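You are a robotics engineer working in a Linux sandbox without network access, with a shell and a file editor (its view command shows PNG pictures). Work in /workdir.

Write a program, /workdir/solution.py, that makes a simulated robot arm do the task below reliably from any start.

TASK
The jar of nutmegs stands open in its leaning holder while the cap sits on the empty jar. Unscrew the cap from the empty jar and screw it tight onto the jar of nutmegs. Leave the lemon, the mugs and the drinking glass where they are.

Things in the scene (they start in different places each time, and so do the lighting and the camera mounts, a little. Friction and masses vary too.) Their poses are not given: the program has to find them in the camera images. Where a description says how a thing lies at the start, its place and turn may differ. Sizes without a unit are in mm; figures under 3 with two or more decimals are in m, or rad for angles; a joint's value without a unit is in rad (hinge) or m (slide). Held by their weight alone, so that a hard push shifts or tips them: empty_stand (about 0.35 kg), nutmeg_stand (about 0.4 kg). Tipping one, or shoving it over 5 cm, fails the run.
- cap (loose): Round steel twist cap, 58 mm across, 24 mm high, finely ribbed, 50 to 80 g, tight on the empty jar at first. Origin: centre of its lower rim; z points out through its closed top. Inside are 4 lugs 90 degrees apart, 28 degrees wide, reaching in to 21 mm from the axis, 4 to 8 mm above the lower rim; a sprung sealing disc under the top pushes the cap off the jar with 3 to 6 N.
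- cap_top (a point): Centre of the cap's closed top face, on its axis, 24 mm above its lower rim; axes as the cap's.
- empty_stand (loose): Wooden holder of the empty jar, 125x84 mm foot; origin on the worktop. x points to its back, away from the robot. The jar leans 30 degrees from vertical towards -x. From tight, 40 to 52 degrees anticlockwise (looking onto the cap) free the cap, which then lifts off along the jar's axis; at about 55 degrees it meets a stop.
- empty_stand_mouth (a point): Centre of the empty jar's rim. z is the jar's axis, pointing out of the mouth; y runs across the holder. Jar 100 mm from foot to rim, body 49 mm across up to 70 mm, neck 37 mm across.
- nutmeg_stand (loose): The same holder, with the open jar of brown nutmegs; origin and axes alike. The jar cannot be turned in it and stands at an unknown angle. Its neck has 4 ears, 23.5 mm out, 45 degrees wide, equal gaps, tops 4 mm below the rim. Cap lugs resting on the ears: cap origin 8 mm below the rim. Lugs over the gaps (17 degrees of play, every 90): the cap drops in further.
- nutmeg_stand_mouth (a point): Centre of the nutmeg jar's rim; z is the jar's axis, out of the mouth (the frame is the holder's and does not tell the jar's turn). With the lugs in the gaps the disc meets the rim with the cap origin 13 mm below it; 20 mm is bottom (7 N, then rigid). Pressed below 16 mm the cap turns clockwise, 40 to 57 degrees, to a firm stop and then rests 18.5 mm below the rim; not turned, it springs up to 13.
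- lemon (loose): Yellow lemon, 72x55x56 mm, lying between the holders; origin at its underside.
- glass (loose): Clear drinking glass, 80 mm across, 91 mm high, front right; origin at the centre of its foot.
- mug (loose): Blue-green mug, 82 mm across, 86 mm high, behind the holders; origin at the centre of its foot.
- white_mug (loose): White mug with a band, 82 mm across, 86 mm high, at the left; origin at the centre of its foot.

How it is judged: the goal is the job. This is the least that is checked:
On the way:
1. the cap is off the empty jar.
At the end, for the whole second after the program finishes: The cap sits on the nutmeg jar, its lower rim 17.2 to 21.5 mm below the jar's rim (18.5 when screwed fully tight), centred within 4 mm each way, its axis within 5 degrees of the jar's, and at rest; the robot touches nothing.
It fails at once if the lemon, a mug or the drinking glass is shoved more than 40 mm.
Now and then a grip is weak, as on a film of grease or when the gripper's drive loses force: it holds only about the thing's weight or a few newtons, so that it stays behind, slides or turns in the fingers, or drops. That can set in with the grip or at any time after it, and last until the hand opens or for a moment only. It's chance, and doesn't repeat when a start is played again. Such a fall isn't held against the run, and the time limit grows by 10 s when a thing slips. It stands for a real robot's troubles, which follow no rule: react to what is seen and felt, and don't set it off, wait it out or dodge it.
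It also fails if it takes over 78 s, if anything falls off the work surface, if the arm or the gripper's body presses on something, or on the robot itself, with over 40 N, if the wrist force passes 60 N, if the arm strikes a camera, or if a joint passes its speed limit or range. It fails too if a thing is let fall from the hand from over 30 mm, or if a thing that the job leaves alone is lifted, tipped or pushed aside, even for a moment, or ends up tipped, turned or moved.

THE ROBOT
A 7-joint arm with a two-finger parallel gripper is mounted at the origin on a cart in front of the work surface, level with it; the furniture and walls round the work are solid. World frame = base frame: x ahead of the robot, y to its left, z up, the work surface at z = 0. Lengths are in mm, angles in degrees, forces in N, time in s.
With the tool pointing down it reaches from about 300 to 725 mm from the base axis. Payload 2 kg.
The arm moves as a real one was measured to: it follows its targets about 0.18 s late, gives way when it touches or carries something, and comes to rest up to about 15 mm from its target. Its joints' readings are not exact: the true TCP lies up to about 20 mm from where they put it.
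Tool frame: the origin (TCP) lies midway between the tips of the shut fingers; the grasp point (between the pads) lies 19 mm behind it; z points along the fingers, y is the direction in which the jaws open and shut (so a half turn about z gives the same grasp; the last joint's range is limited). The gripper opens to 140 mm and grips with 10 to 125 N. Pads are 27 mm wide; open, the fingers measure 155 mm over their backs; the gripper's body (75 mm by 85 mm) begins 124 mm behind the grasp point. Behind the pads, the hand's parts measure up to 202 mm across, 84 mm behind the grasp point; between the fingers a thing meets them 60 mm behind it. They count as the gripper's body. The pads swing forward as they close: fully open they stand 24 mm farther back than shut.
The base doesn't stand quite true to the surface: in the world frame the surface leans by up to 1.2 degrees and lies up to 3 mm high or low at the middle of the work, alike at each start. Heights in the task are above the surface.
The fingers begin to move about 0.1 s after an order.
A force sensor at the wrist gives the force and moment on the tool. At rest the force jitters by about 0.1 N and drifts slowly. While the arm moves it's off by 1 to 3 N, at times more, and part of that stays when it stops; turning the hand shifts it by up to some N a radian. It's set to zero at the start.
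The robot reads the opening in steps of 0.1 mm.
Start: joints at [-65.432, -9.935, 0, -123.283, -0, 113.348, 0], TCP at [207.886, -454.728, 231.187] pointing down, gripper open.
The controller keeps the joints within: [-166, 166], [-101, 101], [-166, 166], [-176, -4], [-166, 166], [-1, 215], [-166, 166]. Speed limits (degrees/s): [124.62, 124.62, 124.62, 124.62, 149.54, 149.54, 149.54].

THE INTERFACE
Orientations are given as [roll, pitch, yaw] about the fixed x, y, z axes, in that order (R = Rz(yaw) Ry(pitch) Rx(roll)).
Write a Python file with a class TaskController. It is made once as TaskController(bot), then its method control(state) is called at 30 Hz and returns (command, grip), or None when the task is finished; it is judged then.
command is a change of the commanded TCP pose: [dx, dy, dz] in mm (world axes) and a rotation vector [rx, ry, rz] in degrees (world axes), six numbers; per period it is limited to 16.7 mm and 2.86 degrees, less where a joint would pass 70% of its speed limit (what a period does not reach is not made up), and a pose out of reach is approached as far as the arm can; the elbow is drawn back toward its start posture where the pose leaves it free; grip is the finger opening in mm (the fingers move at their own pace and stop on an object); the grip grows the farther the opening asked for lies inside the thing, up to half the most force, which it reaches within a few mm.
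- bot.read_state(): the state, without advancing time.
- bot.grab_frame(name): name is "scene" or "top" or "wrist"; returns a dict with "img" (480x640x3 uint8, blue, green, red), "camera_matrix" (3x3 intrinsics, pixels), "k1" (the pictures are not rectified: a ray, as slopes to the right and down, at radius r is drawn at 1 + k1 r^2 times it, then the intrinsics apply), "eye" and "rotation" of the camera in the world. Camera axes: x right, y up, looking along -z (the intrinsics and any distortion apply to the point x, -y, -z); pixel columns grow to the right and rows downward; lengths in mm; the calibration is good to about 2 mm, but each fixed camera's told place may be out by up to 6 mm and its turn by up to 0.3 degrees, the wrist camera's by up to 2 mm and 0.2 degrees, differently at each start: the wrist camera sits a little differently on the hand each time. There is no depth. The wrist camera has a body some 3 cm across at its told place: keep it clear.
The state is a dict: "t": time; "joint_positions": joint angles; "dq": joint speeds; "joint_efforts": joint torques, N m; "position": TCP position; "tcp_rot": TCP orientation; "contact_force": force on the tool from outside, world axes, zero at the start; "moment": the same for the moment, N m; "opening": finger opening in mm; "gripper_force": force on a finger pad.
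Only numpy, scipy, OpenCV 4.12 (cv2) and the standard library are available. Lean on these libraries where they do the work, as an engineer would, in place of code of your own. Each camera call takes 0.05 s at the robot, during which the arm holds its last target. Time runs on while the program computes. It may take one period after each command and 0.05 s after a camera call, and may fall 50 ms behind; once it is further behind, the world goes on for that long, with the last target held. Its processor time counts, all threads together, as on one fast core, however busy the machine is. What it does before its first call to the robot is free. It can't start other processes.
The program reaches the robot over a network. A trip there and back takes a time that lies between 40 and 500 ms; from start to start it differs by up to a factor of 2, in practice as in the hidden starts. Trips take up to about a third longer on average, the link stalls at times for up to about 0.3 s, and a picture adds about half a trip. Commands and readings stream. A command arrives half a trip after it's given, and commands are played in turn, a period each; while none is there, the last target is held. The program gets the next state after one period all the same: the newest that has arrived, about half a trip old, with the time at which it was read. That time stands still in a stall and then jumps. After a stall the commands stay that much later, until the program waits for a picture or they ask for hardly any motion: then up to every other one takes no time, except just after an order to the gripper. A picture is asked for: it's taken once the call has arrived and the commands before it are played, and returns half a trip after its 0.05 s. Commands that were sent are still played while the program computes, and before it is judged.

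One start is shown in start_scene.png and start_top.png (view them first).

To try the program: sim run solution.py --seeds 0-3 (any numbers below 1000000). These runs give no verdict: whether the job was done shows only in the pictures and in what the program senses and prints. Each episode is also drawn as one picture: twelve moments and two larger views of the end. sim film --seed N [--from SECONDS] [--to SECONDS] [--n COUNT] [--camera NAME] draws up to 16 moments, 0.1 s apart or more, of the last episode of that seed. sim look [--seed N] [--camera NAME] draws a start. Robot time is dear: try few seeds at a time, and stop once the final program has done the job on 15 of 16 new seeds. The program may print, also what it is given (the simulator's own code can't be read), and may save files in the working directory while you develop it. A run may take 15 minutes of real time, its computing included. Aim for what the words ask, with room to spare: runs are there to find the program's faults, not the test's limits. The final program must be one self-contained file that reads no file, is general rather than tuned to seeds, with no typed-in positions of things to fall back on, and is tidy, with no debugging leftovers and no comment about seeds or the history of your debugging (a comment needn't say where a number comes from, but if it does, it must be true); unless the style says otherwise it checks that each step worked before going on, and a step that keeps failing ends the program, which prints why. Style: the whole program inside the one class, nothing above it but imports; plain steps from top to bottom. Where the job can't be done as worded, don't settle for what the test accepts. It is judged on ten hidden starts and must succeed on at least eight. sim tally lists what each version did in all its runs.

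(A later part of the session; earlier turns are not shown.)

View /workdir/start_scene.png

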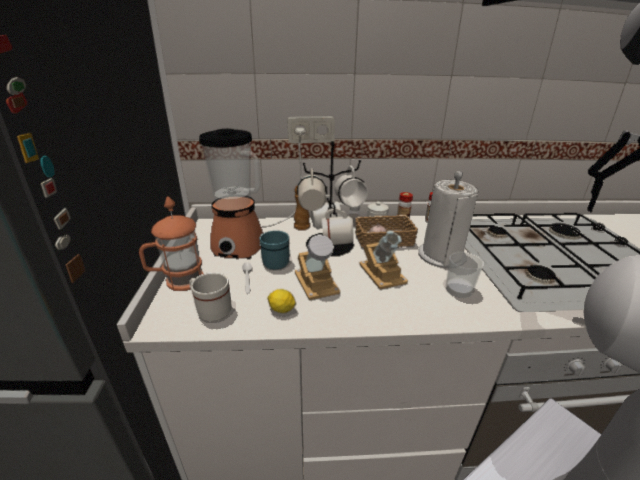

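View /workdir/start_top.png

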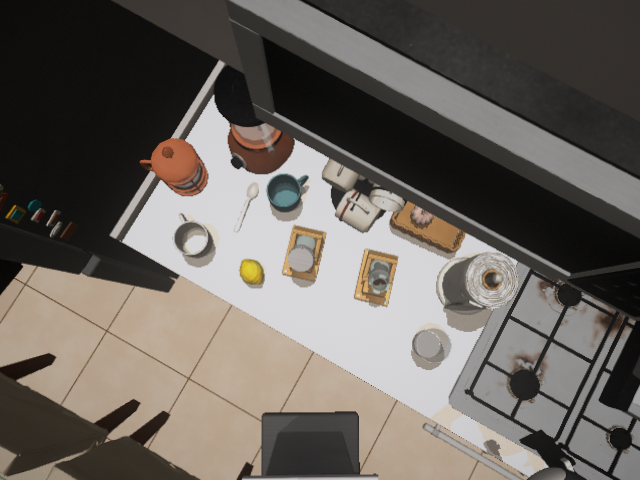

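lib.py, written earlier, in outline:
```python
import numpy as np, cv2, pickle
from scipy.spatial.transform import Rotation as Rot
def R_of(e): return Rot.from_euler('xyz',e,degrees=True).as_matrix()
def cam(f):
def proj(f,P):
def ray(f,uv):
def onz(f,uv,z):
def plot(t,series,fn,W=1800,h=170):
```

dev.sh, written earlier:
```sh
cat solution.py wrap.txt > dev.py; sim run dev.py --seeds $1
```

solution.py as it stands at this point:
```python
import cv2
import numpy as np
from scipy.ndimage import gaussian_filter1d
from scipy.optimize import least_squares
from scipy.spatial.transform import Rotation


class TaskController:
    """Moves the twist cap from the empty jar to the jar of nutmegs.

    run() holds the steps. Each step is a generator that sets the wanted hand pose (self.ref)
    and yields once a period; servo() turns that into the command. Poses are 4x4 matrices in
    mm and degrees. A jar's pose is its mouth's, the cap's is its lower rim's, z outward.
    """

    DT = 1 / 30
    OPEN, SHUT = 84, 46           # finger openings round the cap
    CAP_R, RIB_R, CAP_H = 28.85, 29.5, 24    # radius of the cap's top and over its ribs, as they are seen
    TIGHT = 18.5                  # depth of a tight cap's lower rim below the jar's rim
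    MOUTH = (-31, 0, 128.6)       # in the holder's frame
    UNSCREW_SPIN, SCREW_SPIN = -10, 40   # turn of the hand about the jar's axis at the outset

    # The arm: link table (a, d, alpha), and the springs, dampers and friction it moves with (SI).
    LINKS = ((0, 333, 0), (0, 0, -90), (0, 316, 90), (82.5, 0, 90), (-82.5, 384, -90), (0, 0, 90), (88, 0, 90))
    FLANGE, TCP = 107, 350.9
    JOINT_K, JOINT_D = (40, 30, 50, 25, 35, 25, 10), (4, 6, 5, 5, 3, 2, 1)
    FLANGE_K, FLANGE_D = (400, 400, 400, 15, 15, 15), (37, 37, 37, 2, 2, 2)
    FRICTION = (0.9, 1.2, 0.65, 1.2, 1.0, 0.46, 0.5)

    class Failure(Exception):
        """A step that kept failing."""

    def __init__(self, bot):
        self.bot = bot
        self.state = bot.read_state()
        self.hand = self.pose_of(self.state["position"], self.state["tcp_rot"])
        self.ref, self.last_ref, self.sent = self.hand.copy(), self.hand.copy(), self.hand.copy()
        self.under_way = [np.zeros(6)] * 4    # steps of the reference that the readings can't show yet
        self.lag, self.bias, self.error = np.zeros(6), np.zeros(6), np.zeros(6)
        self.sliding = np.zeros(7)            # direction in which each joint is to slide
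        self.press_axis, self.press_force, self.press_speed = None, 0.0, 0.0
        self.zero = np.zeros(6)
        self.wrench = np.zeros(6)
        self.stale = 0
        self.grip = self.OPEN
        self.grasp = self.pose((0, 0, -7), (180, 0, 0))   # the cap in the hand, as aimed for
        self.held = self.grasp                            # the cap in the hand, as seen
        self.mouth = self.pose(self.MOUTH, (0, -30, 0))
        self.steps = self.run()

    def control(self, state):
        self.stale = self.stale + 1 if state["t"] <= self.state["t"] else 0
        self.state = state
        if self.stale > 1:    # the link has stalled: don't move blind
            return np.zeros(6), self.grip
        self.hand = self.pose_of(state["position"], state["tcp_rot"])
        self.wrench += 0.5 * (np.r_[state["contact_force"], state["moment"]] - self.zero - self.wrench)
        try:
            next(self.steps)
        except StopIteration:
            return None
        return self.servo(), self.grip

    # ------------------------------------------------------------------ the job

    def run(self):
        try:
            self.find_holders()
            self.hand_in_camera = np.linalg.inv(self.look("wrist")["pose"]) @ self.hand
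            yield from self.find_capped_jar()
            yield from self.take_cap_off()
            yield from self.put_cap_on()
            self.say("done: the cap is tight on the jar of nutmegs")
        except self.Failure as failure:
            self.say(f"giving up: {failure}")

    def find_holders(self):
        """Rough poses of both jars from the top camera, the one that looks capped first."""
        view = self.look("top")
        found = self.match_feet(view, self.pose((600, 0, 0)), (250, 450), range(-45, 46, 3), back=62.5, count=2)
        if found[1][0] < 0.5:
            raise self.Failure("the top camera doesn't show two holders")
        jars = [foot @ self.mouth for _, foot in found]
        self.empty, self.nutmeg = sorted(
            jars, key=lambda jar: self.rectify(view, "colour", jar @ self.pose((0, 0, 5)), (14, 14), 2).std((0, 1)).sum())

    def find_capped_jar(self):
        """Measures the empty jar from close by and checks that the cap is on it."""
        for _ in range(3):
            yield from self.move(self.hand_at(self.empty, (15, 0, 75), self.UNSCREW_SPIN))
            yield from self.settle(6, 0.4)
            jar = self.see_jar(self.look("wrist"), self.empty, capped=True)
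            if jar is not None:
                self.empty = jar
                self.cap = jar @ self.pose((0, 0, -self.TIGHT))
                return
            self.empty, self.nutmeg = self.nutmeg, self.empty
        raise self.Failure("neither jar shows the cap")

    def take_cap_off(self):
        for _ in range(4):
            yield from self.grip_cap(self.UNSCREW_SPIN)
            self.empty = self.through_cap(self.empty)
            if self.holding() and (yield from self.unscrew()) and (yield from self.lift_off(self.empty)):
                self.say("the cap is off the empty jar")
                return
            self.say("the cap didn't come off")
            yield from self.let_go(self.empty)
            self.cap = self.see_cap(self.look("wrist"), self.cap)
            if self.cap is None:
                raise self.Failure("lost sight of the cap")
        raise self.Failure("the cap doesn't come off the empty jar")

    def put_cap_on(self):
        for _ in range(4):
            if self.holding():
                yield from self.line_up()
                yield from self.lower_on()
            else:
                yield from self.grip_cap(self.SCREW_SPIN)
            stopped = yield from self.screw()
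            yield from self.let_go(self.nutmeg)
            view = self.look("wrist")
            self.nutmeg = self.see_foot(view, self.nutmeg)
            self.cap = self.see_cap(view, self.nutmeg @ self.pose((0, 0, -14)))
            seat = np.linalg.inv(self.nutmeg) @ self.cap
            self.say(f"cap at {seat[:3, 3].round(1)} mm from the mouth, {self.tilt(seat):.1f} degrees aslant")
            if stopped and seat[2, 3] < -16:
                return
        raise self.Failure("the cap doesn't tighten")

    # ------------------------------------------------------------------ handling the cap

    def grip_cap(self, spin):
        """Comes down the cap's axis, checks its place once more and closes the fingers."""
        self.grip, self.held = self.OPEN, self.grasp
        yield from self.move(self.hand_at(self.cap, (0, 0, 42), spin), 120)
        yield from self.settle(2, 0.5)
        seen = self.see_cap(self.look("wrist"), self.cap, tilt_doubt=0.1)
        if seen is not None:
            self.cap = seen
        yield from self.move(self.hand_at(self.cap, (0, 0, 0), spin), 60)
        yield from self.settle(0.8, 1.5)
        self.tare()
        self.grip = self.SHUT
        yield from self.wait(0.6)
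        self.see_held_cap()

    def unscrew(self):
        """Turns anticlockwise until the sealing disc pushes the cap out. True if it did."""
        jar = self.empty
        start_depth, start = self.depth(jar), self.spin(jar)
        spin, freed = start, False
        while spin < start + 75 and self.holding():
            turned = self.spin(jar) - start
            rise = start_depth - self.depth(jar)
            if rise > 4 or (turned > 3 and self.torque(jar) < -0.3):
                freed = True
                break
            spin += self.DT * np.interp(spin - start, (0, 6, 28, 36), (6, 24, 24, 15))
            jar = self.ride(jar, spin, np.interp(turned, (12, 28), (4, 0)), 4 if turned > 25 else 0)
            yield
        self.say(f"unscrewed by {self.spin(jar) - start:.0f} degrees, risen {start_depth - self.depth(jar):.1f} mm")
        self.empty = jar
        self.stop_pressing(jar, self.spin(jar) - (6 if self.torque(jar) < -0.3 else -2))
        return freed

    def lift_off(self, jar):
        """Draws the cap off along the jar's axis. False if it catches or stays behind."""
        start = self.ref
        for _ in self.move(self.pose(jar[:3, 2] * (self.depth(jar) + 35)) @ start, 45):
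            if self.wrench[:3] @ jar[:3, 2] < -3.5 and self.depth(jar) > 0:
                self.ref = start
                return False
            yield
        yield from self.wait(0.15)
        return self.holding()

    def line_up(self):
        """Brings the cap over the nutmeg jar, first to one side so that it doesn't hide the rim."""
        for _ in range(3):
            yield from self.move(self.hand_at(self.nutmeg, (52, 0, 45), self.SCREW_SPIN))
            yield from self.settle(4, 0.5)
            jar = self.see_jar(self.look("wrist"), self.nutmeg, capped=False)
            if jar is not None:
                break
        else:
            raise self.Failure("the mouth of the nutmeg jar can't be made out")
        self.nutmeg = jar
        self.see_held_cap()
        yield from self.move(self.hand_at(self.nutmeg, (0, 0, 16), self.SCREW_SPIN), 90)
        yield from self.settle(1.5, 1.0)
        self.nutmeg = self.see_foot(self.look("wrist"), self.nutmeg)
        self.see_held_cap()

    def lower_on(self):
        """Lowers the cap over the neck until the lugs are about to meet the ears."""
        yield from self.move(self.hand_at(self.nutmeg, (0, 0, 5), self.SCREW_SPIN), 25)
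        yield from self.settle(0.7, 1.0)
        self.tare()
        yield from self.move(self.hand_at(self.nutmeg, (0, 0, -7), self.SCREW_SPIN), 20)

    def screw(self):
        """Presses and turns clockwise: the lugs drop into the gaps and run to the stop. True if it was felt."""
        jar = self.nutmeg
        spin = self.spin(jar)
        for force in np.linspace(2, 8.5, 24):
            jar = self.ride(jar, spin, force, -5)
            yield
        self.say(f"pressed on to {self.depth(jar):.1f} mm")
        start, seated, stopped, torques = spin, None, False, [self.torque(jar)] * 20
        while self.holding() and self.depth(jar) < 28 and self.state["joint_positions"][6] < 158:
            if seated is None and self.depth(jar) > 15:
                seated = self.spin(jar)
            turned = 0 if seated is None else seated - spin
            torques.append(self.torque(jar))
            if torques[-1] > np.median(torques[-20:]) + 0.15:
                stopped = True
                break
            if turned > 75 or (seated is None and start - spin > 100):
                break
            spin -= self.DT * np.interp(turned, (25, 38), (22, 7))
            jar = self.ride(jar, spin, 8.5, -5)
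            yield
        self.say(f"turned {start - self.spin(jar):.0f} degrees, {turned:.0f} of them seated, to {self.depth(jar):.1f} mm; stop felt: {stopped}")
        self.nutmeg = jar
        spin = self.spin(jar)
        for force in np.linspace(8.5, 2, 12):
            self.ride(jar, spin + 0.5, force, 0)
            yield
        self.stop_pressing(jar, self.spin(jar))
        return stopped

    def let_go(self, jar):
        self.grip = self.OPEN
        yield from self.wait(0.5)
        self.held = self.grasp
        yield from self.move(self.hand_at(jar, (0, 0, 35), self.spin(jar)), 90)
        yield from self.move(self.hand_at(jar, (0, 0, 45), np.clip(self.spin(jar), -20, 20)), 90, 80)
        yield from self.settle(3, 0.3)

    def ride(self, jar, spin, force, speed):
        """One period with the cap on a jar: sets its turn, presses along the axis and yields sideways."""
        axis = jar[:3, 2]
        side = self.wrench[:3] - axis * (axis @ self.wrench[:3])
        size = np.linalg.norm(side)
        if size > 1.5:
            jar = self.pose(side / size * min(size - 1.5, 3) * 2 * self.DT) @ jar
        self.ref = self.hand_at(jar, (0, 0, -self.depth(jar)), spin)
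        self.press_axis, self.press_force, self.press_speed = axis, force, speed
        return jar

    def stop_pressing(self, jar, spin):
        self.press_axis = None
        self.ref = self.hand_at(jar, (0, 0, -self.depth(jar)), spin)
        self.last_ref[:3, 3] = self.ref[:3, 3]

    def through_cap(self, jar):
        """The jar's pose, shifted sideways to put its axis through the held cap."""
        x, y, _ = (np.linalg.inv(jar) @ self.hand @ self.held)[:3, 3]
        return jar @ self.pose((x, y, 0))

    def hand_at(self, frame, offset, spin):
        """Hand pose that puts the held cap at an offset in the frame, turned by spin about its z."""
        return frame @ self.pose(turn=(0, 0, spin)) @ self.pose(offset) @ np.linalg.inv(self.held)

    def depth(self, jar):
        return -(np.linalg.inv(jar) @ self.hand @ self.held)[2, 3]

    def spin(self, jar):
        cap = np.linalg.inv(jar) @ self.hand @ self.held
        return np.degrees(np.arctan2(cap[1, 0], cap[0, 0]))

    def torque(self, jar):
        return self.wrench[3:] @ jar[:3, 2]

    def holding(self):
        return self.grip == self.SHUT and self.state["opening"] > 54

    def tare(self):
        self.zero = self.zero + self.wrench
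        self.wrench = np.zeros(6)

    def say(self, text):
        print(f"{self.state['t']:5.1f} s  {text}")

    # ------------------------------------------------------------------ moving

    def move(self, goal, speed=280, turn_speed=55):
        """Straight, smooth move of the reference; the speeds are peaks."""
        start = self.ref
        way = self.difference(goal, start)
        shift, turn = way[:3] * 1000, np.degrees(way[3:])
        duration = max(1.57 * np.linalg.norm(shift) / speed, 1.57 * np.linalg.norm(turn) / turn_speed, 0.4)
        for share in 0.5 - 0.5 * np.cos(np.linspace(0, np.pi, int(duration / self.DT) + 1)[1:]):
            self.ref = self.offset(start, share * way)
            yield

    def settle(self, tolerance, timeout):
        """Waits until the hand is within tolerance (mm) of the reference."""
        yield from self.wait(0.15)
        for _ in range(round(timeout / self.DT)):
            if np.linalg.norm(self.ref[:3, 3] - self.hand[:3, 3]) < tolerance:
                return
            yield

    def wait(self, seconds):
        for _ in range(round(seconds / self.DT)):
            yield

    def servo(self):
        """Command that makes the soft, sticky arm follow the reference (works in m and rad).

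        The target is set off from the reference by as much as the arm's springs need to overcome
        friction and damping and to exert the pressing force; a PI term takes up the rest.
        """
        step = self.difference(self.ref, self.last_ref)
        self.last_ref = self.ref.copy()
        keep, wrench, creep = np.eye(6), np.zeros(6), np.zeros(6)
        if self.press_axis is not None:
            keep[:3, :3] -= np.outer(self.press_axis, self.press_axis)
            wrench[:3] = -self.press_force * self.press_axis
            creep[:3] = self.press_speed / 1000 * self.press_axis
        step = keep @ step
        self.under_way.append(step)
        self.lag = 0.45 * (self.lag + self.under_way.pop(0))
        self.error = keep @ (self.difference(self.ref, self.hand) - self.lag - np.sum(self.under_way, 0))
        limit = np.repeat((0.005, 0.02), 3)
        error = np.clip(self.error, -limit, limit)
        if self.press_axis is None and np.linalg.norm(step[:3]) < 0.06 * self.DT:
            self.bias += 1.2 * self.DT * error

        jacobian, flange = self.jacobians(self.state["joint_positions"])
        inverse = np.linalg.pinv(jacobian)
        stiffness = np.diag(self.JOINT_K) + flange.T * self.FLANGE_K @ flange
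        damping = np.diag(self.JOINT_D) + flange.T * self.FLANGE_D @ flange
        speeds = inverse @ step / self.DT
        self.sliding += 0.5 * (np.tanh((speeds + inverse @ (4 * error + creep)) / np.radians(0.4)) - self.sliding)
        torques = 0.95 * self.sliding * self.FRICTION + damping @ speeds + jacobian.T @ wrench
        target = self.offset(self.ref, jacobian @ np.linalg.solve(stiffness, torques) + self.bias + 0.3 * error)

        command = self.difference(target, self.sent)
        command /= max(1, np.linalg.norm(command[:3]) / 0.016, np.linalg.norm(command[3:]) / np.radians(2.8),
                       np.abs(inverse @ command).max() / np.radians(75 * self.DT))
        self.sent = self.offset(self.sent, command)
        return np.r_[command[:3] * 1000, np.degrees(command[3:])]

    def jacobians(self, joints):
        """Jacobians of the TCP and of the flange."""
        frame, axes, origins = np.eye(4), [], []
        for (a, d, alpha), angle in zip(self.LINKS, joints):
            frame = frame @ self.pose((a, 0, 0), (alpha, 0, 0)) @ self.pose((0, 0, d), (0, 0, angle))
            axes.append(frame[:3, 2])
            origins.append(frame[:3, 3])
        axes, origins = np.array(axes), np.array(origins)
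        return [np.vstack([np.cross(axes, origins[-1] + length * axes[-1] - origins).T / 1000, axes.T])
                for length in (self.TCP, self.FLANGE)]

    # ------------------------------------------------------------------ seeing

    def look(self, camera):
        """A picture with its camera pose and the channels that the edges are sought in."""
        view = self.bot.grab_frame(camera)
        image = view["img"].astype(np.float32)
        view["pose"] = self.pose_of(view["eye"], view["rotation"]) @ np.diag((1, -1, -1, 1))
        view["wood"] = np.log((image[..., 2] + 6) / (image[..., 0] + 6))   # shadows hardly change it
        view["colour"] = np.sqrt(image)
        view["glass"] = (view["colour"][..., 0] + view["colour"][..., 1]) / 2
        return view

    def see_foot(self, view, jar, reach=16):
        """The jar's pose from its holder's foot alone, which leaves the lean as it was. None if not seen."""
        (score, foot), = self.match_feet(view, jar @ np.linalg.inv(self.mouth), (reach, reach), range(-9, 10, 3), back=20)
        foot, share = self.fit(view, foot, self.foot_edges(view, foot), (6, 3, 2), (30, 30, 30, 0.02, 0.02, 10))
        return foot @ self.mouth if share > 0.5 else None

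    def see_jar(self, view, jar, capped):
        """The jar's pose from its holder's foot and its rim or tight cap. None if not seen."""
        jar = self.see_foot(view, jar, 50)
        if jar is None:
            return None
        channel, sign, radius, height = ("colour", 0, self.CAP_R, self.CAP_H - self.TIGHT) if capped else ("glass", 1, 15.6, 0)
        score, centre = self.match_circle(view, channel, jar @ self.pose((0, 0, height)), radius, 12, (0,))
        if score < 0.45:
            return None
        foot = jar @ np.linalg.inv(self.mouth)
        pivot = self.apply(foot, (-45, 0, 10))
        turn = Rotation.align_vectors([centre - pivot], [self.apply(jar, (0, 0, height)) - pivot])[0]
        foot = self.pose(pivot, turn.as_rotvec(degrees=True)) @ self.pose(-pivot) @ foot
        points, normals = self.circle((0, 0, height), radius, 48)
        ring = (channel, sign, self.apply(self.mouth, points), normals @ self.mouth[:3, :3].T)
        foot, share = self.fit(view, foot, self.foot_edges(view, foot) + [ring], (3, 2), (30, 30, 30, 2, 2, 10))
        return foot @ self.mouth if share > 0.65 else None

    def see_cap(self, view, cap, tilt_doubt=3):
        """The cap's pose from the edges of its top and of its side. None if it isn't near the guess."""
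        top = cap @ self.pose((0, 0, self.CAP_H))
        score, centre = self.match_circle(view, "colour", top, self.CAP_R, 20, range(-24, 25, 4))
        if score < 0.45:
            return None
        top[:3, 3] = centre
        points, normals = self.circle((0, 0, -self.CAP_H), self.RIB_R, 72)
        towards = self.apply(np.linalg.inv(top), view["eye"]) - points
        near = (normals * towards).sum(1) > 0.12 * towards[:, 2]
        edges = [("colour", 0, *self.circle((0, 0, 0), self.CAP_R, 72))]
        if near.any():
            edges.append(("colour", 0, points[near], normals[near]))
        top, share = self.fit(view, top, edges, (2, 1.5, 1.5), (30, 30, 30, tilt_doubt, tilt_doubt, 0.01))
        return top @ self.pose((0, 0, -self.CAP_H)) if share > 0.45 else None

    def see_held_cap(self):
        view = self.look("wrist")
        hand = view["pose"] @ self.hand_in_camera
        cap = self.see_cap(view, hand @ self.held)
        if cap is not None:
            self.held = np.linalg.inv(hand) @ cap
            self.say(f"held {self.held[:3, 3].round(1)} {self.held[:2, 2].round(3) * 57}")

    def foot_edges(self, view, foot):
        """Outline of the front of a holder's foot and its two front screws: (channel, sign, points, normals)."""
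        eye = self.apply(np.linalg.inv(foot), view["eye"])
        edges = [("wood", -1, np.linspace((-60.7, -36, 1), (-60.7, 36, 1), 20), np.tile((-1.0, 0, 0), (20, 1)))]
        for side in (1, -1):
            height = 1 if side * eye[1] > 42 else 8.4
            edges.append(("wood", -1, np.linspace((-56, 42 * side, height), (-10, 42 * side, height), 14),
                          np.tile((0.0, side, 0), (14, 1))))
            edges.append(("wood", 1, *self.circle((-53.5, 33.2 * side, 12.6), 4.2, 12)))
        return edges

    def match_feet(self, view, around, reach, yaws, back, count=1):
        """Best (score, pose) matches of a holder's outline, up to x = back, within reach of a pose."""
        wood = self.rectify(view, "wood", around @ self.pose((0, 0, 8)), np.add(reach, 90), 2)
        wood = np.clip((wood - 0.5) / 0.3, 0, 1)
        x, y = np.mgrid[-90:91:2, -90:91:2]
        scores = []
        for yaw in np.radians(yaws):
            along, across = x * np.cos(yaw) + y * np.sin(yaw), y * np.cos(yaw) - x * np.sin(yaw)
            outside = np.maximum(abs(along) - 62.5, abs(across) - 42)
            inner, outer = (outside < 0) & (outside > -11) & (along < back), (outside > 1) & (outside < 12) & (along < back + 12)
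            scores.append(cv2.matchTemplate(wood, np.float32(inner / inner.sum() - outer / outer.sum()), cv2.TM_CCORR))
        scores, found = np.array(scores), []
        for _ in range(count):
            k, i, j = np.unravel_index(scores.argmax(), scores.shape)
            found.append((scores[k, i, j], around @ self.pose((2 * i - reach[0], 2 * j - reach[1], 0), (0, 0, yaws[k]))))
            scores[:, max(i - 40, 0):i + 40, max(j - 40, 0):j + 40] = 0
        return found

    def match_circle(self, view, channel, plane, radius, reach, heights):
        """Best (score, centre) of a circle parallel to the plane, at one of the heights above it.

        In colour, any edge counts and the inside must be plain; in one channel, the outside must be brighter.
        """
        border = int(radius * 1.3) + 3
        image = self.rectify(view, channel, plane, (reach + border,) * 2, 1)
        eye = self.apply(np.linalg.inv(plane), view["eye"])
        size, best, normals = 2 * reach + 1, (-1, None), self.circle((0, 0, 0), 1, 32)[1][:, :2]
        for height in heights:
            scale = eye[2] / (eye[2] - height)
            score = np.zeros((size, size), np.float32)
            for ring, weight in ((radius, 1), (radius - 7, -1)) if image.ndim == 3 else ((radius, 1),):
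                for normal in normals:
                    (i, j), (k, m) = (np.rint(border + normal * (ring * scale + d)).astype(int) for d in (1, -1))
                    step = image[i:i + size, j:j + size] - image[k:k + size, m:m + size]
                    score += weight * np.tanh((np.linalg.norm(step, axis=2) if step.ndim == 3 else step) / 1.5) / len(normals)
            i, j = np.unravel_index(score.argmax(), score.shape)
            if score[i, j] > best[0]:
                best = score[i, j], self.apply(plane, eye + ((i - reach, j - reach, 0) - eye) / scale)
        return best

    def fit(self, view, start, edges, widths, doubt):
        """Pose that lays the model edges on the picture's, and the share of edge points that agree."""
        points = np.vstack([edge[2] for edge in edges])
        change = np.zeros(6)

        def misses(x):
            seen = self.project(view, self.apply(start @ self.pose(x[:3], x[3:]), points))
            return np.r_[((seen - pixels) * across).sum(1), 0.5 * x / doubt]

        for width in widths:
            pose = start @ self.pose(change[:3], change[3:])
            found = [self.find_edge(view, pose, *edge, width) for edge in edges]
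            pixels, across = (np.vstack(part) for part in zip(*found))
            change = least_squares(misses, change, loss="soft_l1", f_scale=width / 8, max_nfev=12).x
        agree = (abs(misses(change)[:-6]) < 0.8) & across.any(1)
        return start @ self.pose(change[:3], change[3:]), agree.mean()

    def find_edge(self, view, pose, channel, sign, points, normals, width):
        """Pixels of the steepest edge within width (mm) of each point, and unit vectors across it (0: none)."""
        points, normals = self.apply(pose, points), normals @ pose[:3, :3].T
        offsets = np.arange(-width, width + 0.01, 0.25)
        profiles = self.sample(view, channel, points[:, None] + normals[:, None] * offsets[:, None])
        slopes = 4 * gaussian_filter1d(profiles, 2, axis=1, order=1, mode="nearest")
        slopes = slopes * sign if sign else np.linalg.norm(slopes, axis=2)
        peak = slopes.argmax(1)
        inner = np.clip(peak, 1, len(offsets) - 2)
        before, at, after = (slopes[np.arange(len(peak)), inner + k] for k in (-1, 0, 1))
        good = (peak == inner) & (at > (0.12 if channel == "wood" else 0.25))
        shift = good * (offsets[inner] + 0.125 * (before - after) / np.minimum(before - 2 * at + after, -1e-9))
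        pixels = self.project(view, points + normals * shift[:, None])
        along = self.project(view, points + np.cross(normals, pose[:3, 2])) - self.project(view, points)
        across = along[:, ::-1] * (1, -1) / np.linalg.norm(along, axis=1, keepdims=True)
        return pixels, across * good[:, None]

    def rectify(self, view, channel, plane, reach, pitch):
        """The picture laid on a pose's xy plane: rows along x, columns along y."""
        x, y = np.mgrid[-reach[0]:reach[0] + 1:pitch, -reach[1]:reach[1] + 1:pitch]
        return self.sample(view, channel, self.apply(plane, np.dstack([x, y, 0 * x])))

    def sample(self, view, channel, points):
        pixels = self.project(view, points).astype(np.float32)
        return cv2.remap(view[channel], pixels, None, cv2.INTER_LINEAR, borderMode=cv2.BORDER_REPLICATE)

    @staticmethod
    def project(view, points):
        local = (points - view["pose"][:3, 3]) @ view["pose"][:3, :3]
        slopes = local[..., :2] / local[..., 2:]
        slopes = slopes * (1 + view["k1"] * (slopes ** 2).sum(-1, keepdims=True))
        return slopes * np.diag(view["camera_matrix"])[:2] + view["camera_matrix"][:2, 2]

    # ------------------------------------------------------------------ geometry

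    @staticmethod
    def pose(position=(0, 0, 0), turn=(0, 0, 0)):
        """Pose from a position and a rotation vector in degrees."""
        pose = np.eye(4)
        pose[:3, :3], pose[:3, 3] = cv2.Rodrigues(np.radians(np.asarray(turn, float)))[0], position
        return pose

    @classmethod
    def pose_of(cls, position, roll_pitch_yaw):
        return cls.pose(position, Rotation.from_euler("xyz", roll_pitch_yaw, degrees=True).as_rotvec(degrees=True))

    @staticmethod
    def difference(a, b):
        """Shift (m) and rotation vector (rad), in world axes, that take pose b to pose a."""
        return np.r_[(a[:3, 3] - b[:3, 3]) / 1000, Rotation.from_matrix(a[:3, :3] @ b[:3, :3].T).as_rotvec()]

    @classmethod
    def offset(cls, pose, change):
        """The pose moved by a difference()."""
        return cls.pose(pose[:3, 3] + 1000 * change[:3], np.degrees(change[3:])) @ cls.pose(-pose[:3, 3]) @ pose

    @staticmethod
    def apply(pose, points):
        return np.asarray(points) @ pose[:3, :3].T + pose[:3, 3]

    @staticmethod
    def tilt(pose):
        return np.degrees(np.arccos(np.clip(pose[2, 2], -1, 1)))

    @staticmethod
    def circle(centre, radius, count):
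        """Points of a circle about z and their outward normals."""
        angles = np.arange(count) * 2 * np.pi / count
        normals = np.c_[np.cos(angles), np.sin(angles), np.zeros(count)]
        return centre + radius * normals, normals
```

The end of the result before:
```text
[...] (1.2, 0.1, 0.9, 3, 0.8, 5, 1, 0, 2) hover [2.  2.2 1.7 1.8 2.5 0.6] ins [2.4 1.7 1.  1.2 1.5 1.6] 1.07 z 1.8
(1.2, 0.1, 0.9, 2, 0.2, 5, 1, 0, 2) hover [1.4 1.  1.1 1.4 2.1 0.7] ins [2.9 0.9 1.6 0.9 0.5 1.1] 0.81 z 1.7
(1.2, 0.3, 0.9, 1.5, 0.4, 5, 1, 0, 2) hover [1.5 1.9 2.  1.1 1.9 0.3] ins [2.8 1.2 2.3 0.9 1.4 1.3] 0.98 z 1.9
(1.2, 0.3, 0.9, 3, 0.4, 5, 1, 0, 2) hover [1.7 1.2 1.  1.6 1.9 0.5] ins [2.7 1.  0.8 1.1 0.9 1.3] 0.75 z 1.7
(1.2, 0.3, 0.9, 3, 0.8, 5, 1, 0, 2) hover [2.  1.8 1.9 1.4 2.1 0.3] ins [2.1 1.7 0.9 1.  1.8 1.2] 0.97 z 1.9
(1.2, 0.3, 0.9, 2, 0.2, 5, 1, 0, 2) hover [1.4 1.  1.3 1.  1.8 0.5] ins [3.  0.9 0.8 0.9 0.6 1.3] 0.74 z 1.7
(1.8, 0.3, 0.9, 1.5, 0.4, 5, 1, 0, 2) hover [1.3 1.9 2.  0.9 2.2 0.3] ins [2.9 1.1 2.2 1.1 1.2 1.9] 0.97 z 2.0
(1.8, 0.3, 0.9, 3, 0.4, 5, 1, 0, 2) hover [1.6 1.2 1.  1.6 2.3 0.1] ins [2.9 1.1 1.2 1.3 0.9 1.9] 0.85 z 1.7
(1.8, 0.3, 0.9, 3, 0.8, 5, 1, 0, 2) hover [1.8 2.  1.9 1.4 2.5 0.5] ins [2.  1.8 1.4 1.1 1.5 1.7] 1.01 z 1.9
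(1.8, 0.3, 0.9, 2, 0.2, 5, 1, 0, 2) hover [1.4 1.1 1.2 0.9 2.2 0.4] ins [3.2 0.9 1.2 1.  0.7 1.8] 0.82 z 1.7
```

```bash
cd /workdir; python3 - <<'E'
s=open('solution.py').read()
def rep(a,b):
    global s
    assert a in s,a
    s=s.replace(a,b)
def repdef(name,nxt,new):
    global s
    s=s[:s.index('    def '+name+'(')]+new+s[s.index(nxt):]
rep("OPEN, SHUT = 84, 46 ","OPEN, SHUT = 84, 44 ")
rep("28.85, 29.5, 24    # radius of the cap's top and over its ribs, as they are seen","28.9, 28.5, 24    # radii of the cap's top and lower rim, as they are seen")
s=s.replace("RIB_R","RIM_R")
rep("(-31, 0, 128.6)  ","(-30.1, 0, 127)  ")
rep("(-60.7, -36, 1), (-60.7, 36, 1)","(-62.3, -36, 1), (-62.3, 36, 1)")
rep("else 8.4","else 9.2");rep("(-56, 42 * side, height), (-10, 42 * side, height)","(-57, 41.65 * side, height), (-11, 41.65 * side, height)")
rep("(-53.5, 33.2 * side, 12.6)","(-54.9, 33.07 * side, 12.25)")
rep("    FRICTION = (0.9, 1.2, 0.65, 1.2, 1.0, 0.46, 0.5)\n","""    FRICTION, INERTIA = (0.9, 1.2, 0.65, 1.2, 1.0, 0.46, 0.5), (0.8, 1.0, 0.9, 0.9, 0.15, 0.2, 0.05)
    ELBOW_PULL = (0, 0.66, 0.66, 0.66, 0.66, 0.66, 0)    # 1/s, toward the start posture
    GIVE = 0.3                    # mm/N along the fingers that the joint readings don't show
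""")
rep("[np.zeros(6)] * 4 ","[np.zeros(6)] * 5 ")
rep("        self.ref, self.last_ref,","        self.posture = np.array(self.state[\"joint_positions\"])\n        self.ref, self.last_ref,")
rep('''        jacobian, flange = self.jacobians(self.state["joint_positions"])
''','''        joints = self.state["joint_positions"]
        jacobian, flange = self.jacobians(joints)
''')
rep('''        self.sliding += 0.5 * (np.tanh((speeds + inverse @ (4 * error + creep)) / np.radians(0.4)) - self.sliding)
        torques = 0.95 * self.sliding * self.FRICTION + damping @ speeds + jacobian.T @ wrench
''','''        accelerations = inverse @ (step - self.under_way[-2]) / self.DT ** 2
        drift = (np.eye(7) - inverse @ jacobian) @ (np.radians(self.posture - joints) * self.ELBOW_PULL)
        wanted = speeds + drift + inverse @ (2.5 * error + creep)
        self.sliding += 0.5 * (np.tanh(wanted / np.radians(0.3)) - self.sliding)
        torques = 0.9 * self.sliding * self.FRICTION + damping @ speeds + accelerations * self.INERTIA + jacobian.T @ wrench
''')
rep('self.state["opening"] > 54','self.state["opening"] > 51')
rep("            self.empty = self.through_cap(self.empty)\n","")
rep('''        start_depth, start = self.depth(jar), self.spin(jar)
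        spin, freed''','''        jar = self.empty''' if 0 else '''        start_depth, start = self.depth(jar), self.spin(jar)
        spin, freed''')
repdef('unscrew','    def lift_off','''    def unscrew(self):
        """Turns anticlockwise until the sealing disc pushes the cap out. True if it did."""
        jar = self.empty = self.through_cap(self.empty)
        start_depth, start = self.depth(jar), self.spin(jar)
        yield from self.move(self.hand_at(jar, (0, 0, -start_depth), start), 10, 10)
        spin, risen, at_stop = start, False, False
        while not (risen or at_stop) and spin < start + 70 and self.holding() and self.depth(jar) < start_depth + 6:
            turned = self.spin(jar) - start
            spin += self.DT * np.interp(spin - start, (0, 5, 28, 36), (6, 24, 24, 14))
            jar = self.ride(jar, spin, np.interp(turned, (8, 28), (2, -0.5)), 4 if turned > 20 else 0)
            yield
            risen, at_stop = start_depth - self.depth(jar) > 4, self.torque(jar) < -0.12
        self.say(f"unscrewed by {self.spin(jar) - start:.0f} degrees, risen {start_depth - self.depth(jar):.1f} mm")
        self.empty = jar
        self.stop_pressing(jar, spin)
        if at_stop:
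            yield from self.move(self.hand_at(jar, (0, 0, -self.depth(jar)), self.spin(jar) - 7), 10, 30)
        return risen or at_stop

''')
repdef('lower_on','    def let_go','''    def lower_on(self):
        """Lowers the cap over the neck, slowly while it is off centre, until the lugs are about to meet the ears."""
        jar = self.nutmeg
        self.tare()
        yield from self.move(self.hand_at(jar, (0, 0, 13), self.SCREW_SPIN), 15)
        height, speed = 13, 0
        while height > -7:
            off_centre = np.linalg.norm((np.linalg.inv(jar) @ self.hand @ self.held)[:2, 3])
            speed += 0.25 * ((2 if off_centre > 1 and -4 < height < 3 else 11) - speed)
            height -= speed * self.DT
            self.ref = self.hand_at(jar, (0, 0, height), self.SCREW_SPIN)
            yield

    def screw(self, engaged):
        """Presses and turns clockwise: the lugs drop into the gaps and run to the stop. True if it was felt.

        A cap that is engaged already may be anywhere short of the stop, so it is turned slowly throughout.
        """
        jar = self.nutmeg
        start = spin = self.spin(jar)
        for force in np.linspace(1, 7, 24):
            jar = self.ride(jar, spin, force, -5)
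            yield
        self.say(f"pressed on to {self.depth(jar):.1f} mm")
        seated, turned, stopped, torques = None, 0, False, [self.torque(jar)]
        while not stopped and turned < 75 and self.holding() and self.depth(jar) < 26 and self.state["joint_positions"][6] < 158:
            if seated is not None:
                turned = seated - spin
            elif self.depth(jar) > 13:
                seated = self.spin(jar)
            elif start - spin > 100:
                break
            spin -= self.DT * (9 if engaged else np.interp(turned, (25, 38), (22, 8)))
            jar = self.ride(jar, spin, 7, -5)
            yield
            torques.append(self.torque(jar))
            stopped = min(torques[-3:]) > np.percentile(torques[-75:], 20) + 0.09
        self.say(f"turned {start - self.spin(jar):.0f} degrees, {turned:.0f} of them seated, to {self.depth(jar):.1f} mm; stop felt: {stopped}")
        self.nutmeg = jar
        for force in np.linspace(7, 1, 12):
            spin += 1.5 / 12
            self.ride(jar, spin, force, 0)
            yield
        self.stop_pressing(jar, spin)
        return stopped and (engaged or turned > 28)

''')
rep('''        self.press_axis, self.press_force, self.press_speed = axis, force, speed
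''','''        self.trim = np.clip(self.trim + self.DT * (force - axis @ self.wrench[:3]), -2, 2.5)
        self.press_axis, self.press_force, self.press_speed = axis, force + self.trim, speed
''')
rep("self.press_axis, self.press_force, self.press_speed = None, 0.0, 0.0\n","self.press_axis, self.press_force, self.press_speed, self.trim = None, 0.0, 0.0, 0.0\n")
rep('''        self.ref = self.hand_at(jar, (0, 0, -self.depth(jar)), spin)
        self.trim''','''        self.ref = self.hand_at(jar, (0, 0, -self.reach(jar)), spin)
        self.trim''')
rep('''        self.press_axis = None
        self.ref = self.hand_at(jar, (0, 0, -self.depth(jar)), spin)''','''        self.press_axis, self.trim = None, 0.0
        self.ref = self.hand_at(jar, (0, 0, -self.depth(jar)), spin)''')
rep('''    def depth(self, jar):
        return -(np.linalg.inv(jar) @ self.hand @ self.held)[2, 3]
''','''    def reach(self, jar):
        """Depth of the held cap's lower rim below the jar's rim, by the joint readings."""
        return -(np.linalg.inv(jar) @ self.hand @ self.held)[2, 3]

    def depth(self, jar):
        return self.reach(jar) - self.GIVE * (self.wrench[:3] @ jar[:3, 2])
''')
rep('''                yield from self.lower_on()
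            else:
                yield from self.grip_cap(self.SCREW_SPIN)
            stopped = yield from self.screw()
''','''                yield from self.lower_on()
                engaged = False
            else:
                yield from self.grip_cap(self.SCREW_SPIN)
                engaged = self.depth(self.nutmeg) > 15
            stopped = yield from self.screw(engaged)
''')
rep("(52, 0, 45), self.SCREW_SPIN))","(52, 0, 45), self.SCREW_SPIN), 240, 45)")
rep("(0, 0, 16), self.SCREW_SPIN), 90)","(0, 0, 16), self.SCREW_SPIN), 70)")
rep('''self.circle((0, 0, 0), self.CAP_R, 72))]''','''self.circle((0, 0, 0), self.CAP_R, 72))]''')
open('solution.py','w').write(s)
E
sh dev.sh 0-2
```

```text
seed 0: ran (31.06 s, 0.15 s of it while the program computed)
  peaks (forces smoothed over 0.04 s; joint_speed as a share of its limit): {'wrist_N': 8.2, 'joint_speed': 0.55}
  printed:
      7.3 s  held [ 0.7 -0.9 -5.8] [-0.171  0.855]
     10.2 s  unscrewed by 41 degrees, risen 4.3 mm
     12.0 s  the cap is off the empty jar
     14.3 s  held [ 0.7 -0.8 -5.6] [-0.114  0.684]
     15.7 s  held [ 0.6 -0.8 -5.8] [0.171 0.684]
     19.1 s  pressed on to 7.8 mm
     25.9 s  turned 103 degrees, 55 of them seated, to 22.1 mm; stop felt: True
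     29.3 s  cap at [  0.   -0.4 -18.8] mm from the mouth, 1.0 degrees aslant
     29.3 s  done: the cap is tight on the jar of nutmegs
    data/r_531984.pkl
seed 1: ran (32.11 s, 0.18 s of it while the program computed)
  peaks (forces smoothed over 0.04 s; joint_speed as a share of its limit): {'wrist_N': 7.62, 'joint_speed': 0.55}
  printed:
      8.0 s  held [-1.4  1.2 -6.8] [0.456 0.912]
     10.9 s  unscrewed by 41 degrees, risen 4.3 mm
     12.8 s  the cap is off the empty jar
     14.6 s  held [-1.3  1.  -6.8] [0.057 1.254]
     16.3 s  held [-1.6  0.9 -7.5] [0.456 1.197]
     20.0 s  pressed on to 7.9 mm
     27.2 s  turned 119 degrees, 55 of them seated, to 23.8 mm; stop felt: True
     30.5 s  cap at [  0.3   0.4 -19.1] mm from the mouth, 1.6 degrees aslant
     30.5 s  done: the cap is tight on the jar of nutmegs
    data/r_531742.pkl
seed 2: ran (42.04 s, 0.2 s of it while the program computed)
  peaks (forces smoothed over 0.04 s; joint_speed as a share of its limit): {'wrist_N': 8.18, 'joint_speed': 0.49}
  printed:
      5.9 s  held [ 0.9 -0.5 -5.1] [-0.    0.57]
      8.9 s  unscrewed by 43 degrees, risen 4.3 mm
     10.8 s  the cap is off the empty jar
     13.3 s  held [ 0.9 -0.6 -5.4] [-0.    0.57]
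     14.8 s  held [ 0.7 -0.7 -5.6] [0.285 0.627]
     18.3 s  pressed on to 9.2 mm
     25.9 s  turned 128 degrees, 53 of them seated, to 24.1 mm; stop felt: True
     29.3 s  cap at [-3.7 -0.1 -9.5] mm from the mouth, 6.6 degrees aslant
     36.0 s  held [-1.7 -2.  -6.2] [0.684 5.871]
     37.0 s  pressed on to 21.7 mm
     37.8 s  turned 5 degrees, 6 of them seated, to 24.0 mm; stop felt: True
     40.3 s  cap at [ -0.5  -1.2 -19.2] mm from the mouth, 0.7 degrees aslant
     40.3 s  done: the cap is tight on the jar of nutmegs
    data/r_518138.pkl
seed 0 drawn, picture: /workdir/pics/film_7_0.png
seed 1 drawn, picture: /workdir/pics/film_7_1.png
seed 2 drawn, picture: /workdir/pics/film_7_2.png
3 run
```

```bash
cd /workdir; python3 pl.py data/r_531742.pkl 6 32; cp p.png p1.png; python3 pl.py data/r_518138.pkl 12 45
```

View /workdir/p1.png

View /workdir/v.png

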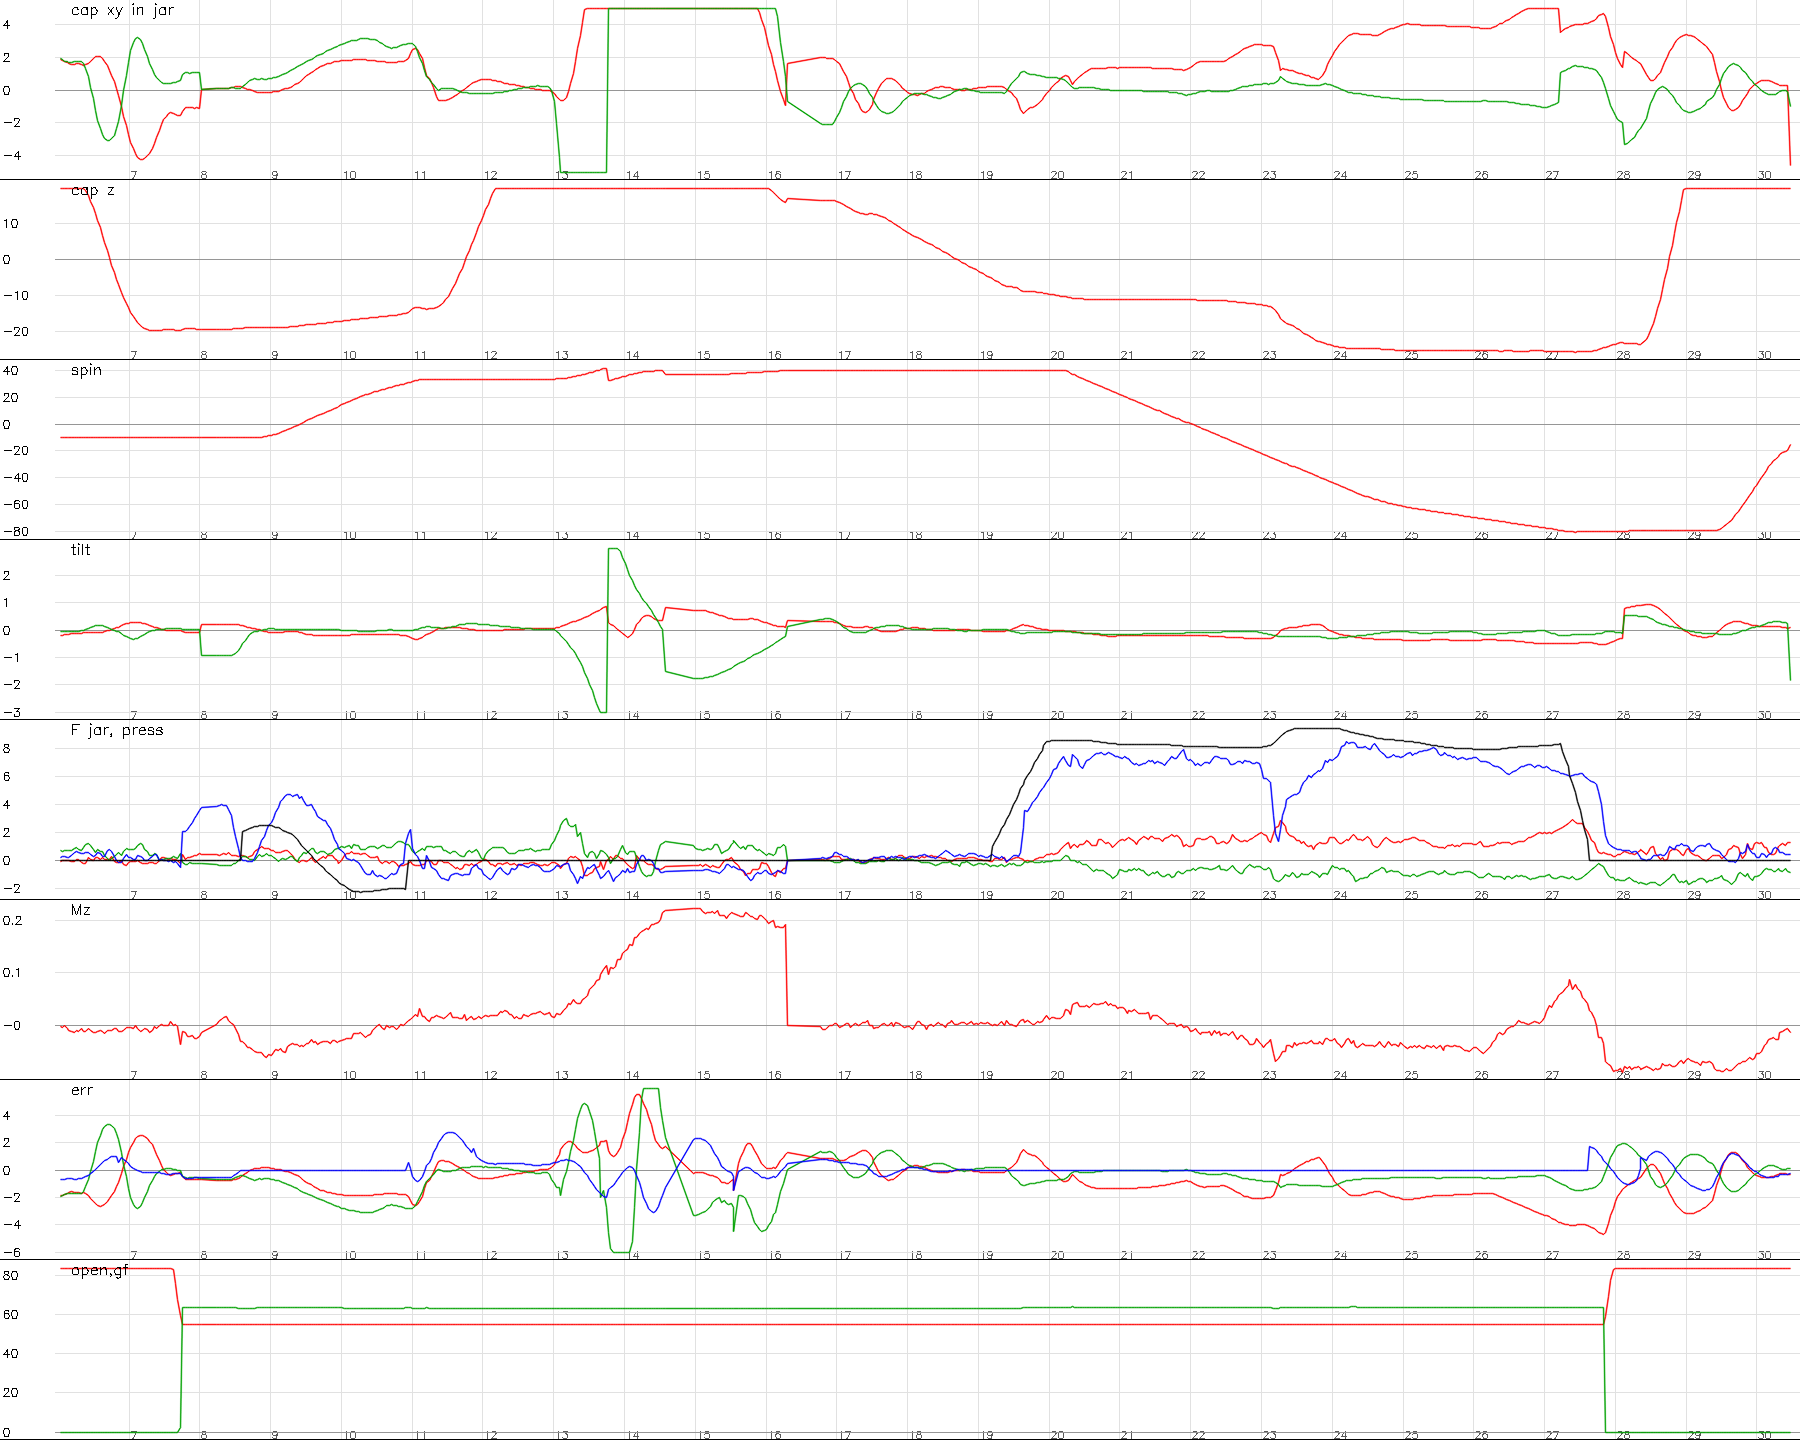

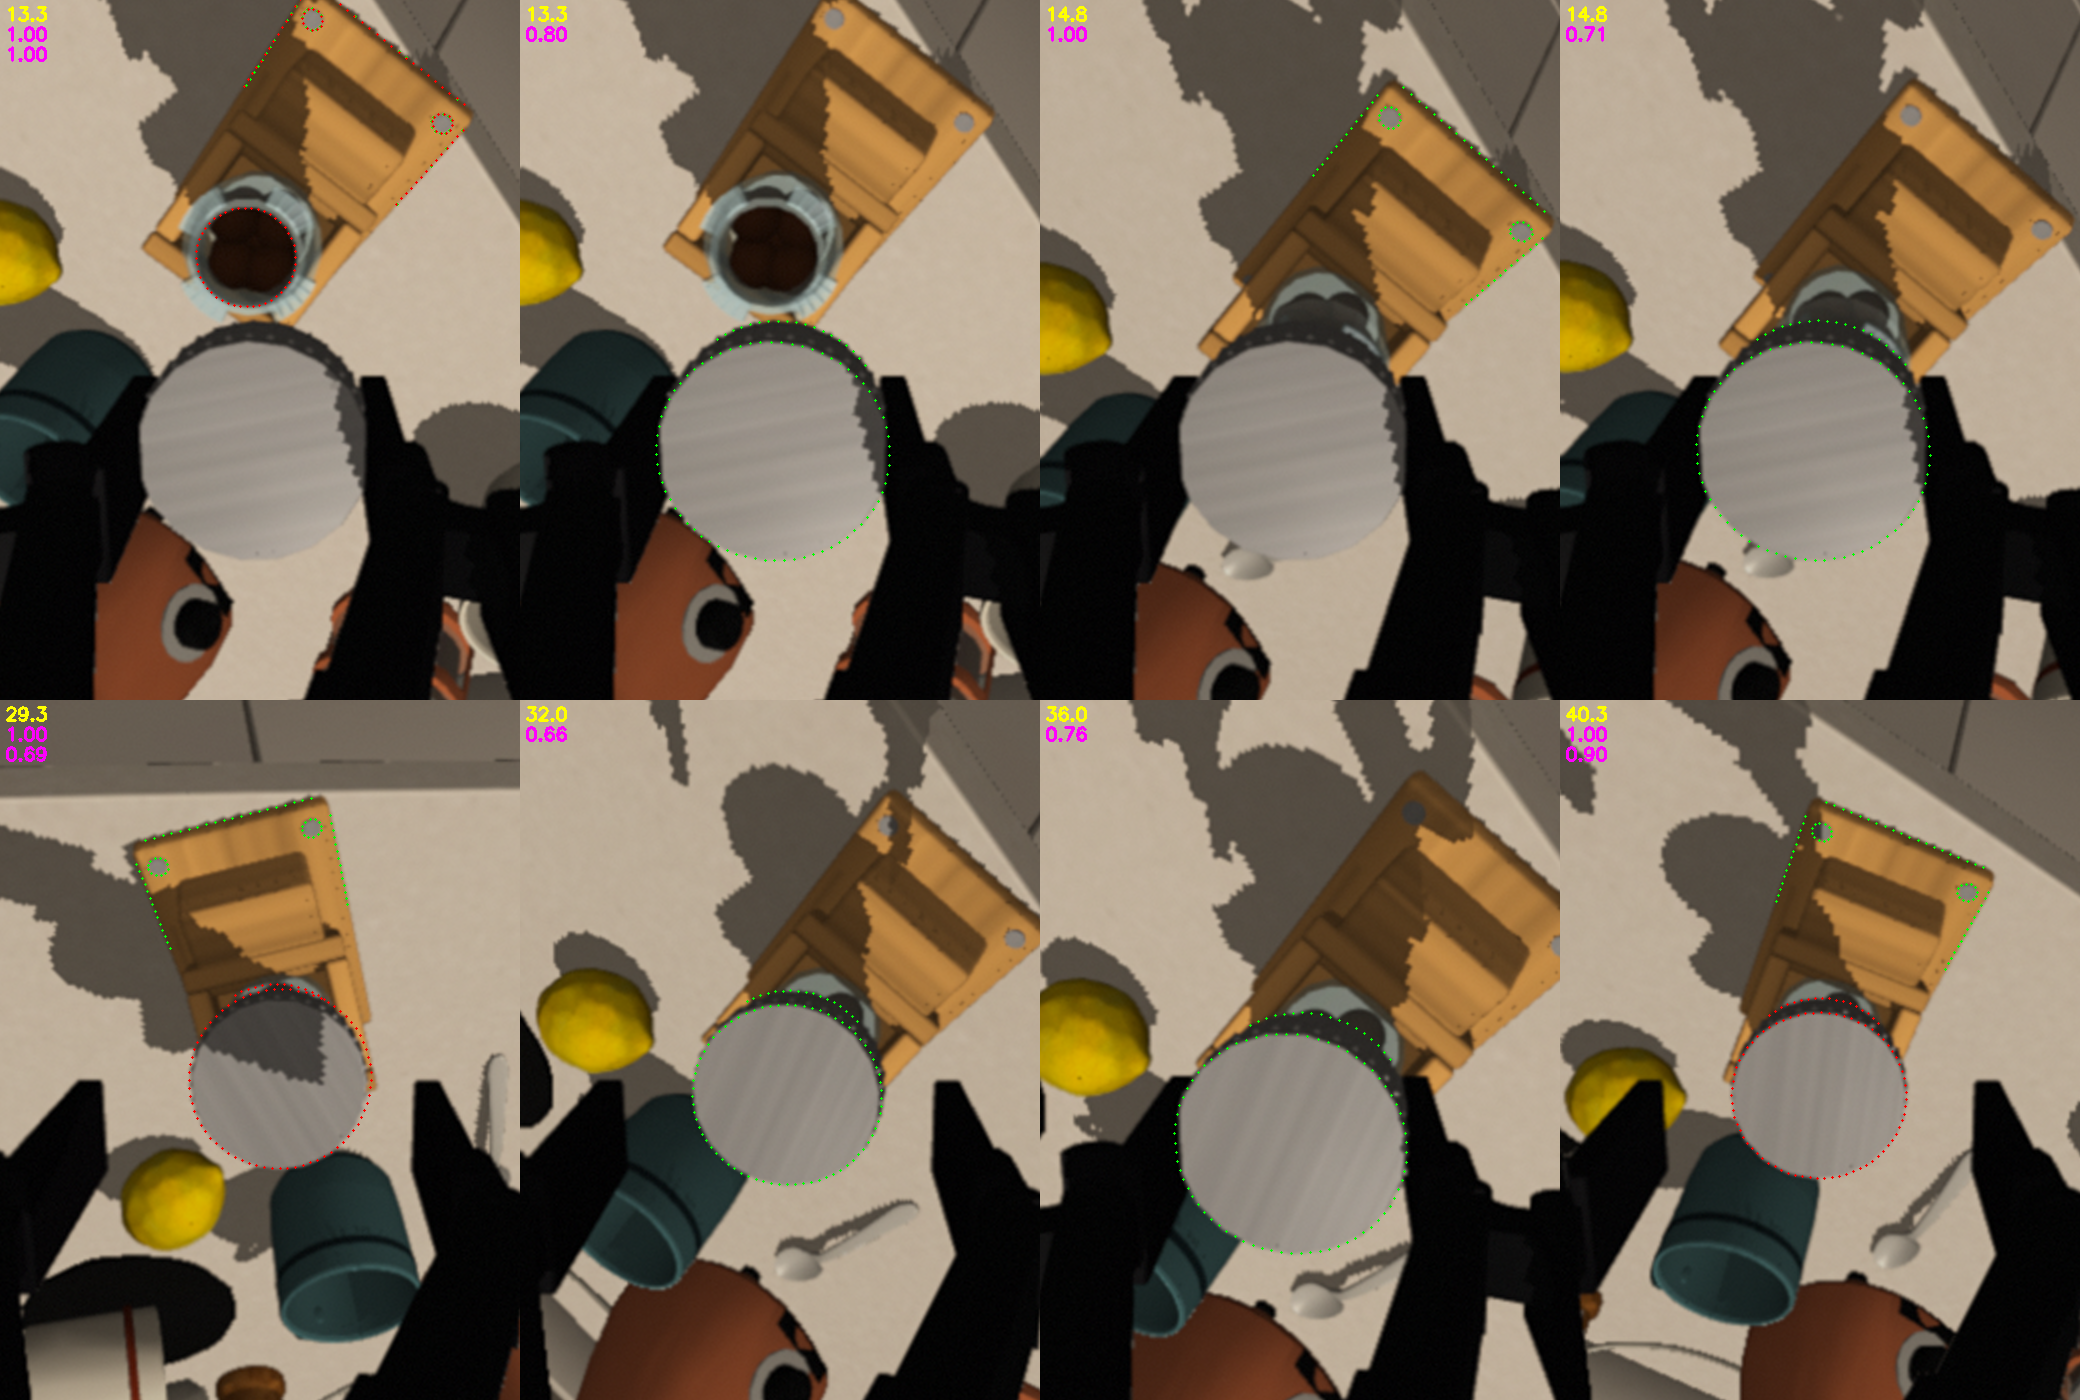

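```bash
cd /workdir; cat > tq.py <<'E'
from lib import *
import sys
inv=np.linalg.inv
for fn in sys.argv[1:]:
    L,V,F=pickle.load(open(fn,'rb'));S=[l for l in L if l['pf']>6.5];t=np.array([l['t'] for l in S]);k=np.where(np.diff(t)>1)[0];S=S[:k[0]] if len(k) else S
    C=np.array([inv(l['nut'])@l['hand']@l['held'] for l in S]);sp=np.degrees(np.arctan2(C[:,1,0],C[:,0,0]));z=-C[:,2,3];M=np.array([l['w'][3:]@l['nut'][:3,2] for l in S])
    s0=sp[np.argmax(z>15)];a=np.arange(30,min(70,s0-sp[-1]+1),2);print(fn,np.round(1000*(np.interp(a,s0-sp,M)-np.interp(30,s0-sp,M))).astype(int))
    ms=[f[3] for f in F if f[3][2,3]<40];print('   foot',[(m[:2,3].round(1).tolist(),round(np.degrees(np.arctan2(m[1,0],m[0,0])),1)) for m in ms[3:]])
E
python3 tq.py data/first5.pkl data/r_531984.pkl data/r_531742.pkl data/r_518138.pkl
```

```text
data/first5.pkl [  0   4   1   2   5 -12 -10  -9  63  78 110 130 216 206 252 222 242 240
 198 227]
   foot [([550.4, -244.4], np.float64(-4.8)), ([549.0, -243.0], np.float64(-4.6)), ([564.9, -242.3], np.float64(-25.5)), ([568.5, -246.1], np.float64(-33.8))]
data/r_531984.pkl [ 0  8  5 10  5 -3 -3  7 21 35 75 93]
   foot [([634.8, 62.7], np.float64(-11.9)), ([632.6, 65.0], np.float64(-11.9)), ([641.8, 62.9], np.float64(-17.8))]
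data/r_531742.pkl [  0   0   1  -7  -8  -6 -14 -19  17  40  38  84 110]
   foot [([626.1, -103.4], np.float64(14.3)), ([623.7, -103.3], np.float64(14.4)), ([633.5, -106.2], np.float64(10.2))]
data/r_518138.pkl [ 0 -2  6  0  8 -1  2  3 -2 26 90]
   foot [([591.2, 112.5], np.float64(-9.7)), ([589.0, 114.7], np.float64(-9.7)), ([600.6, 110.9], np.float64(-14.3)), ([610.7, 109.1], np.float64(-16.6))]
```

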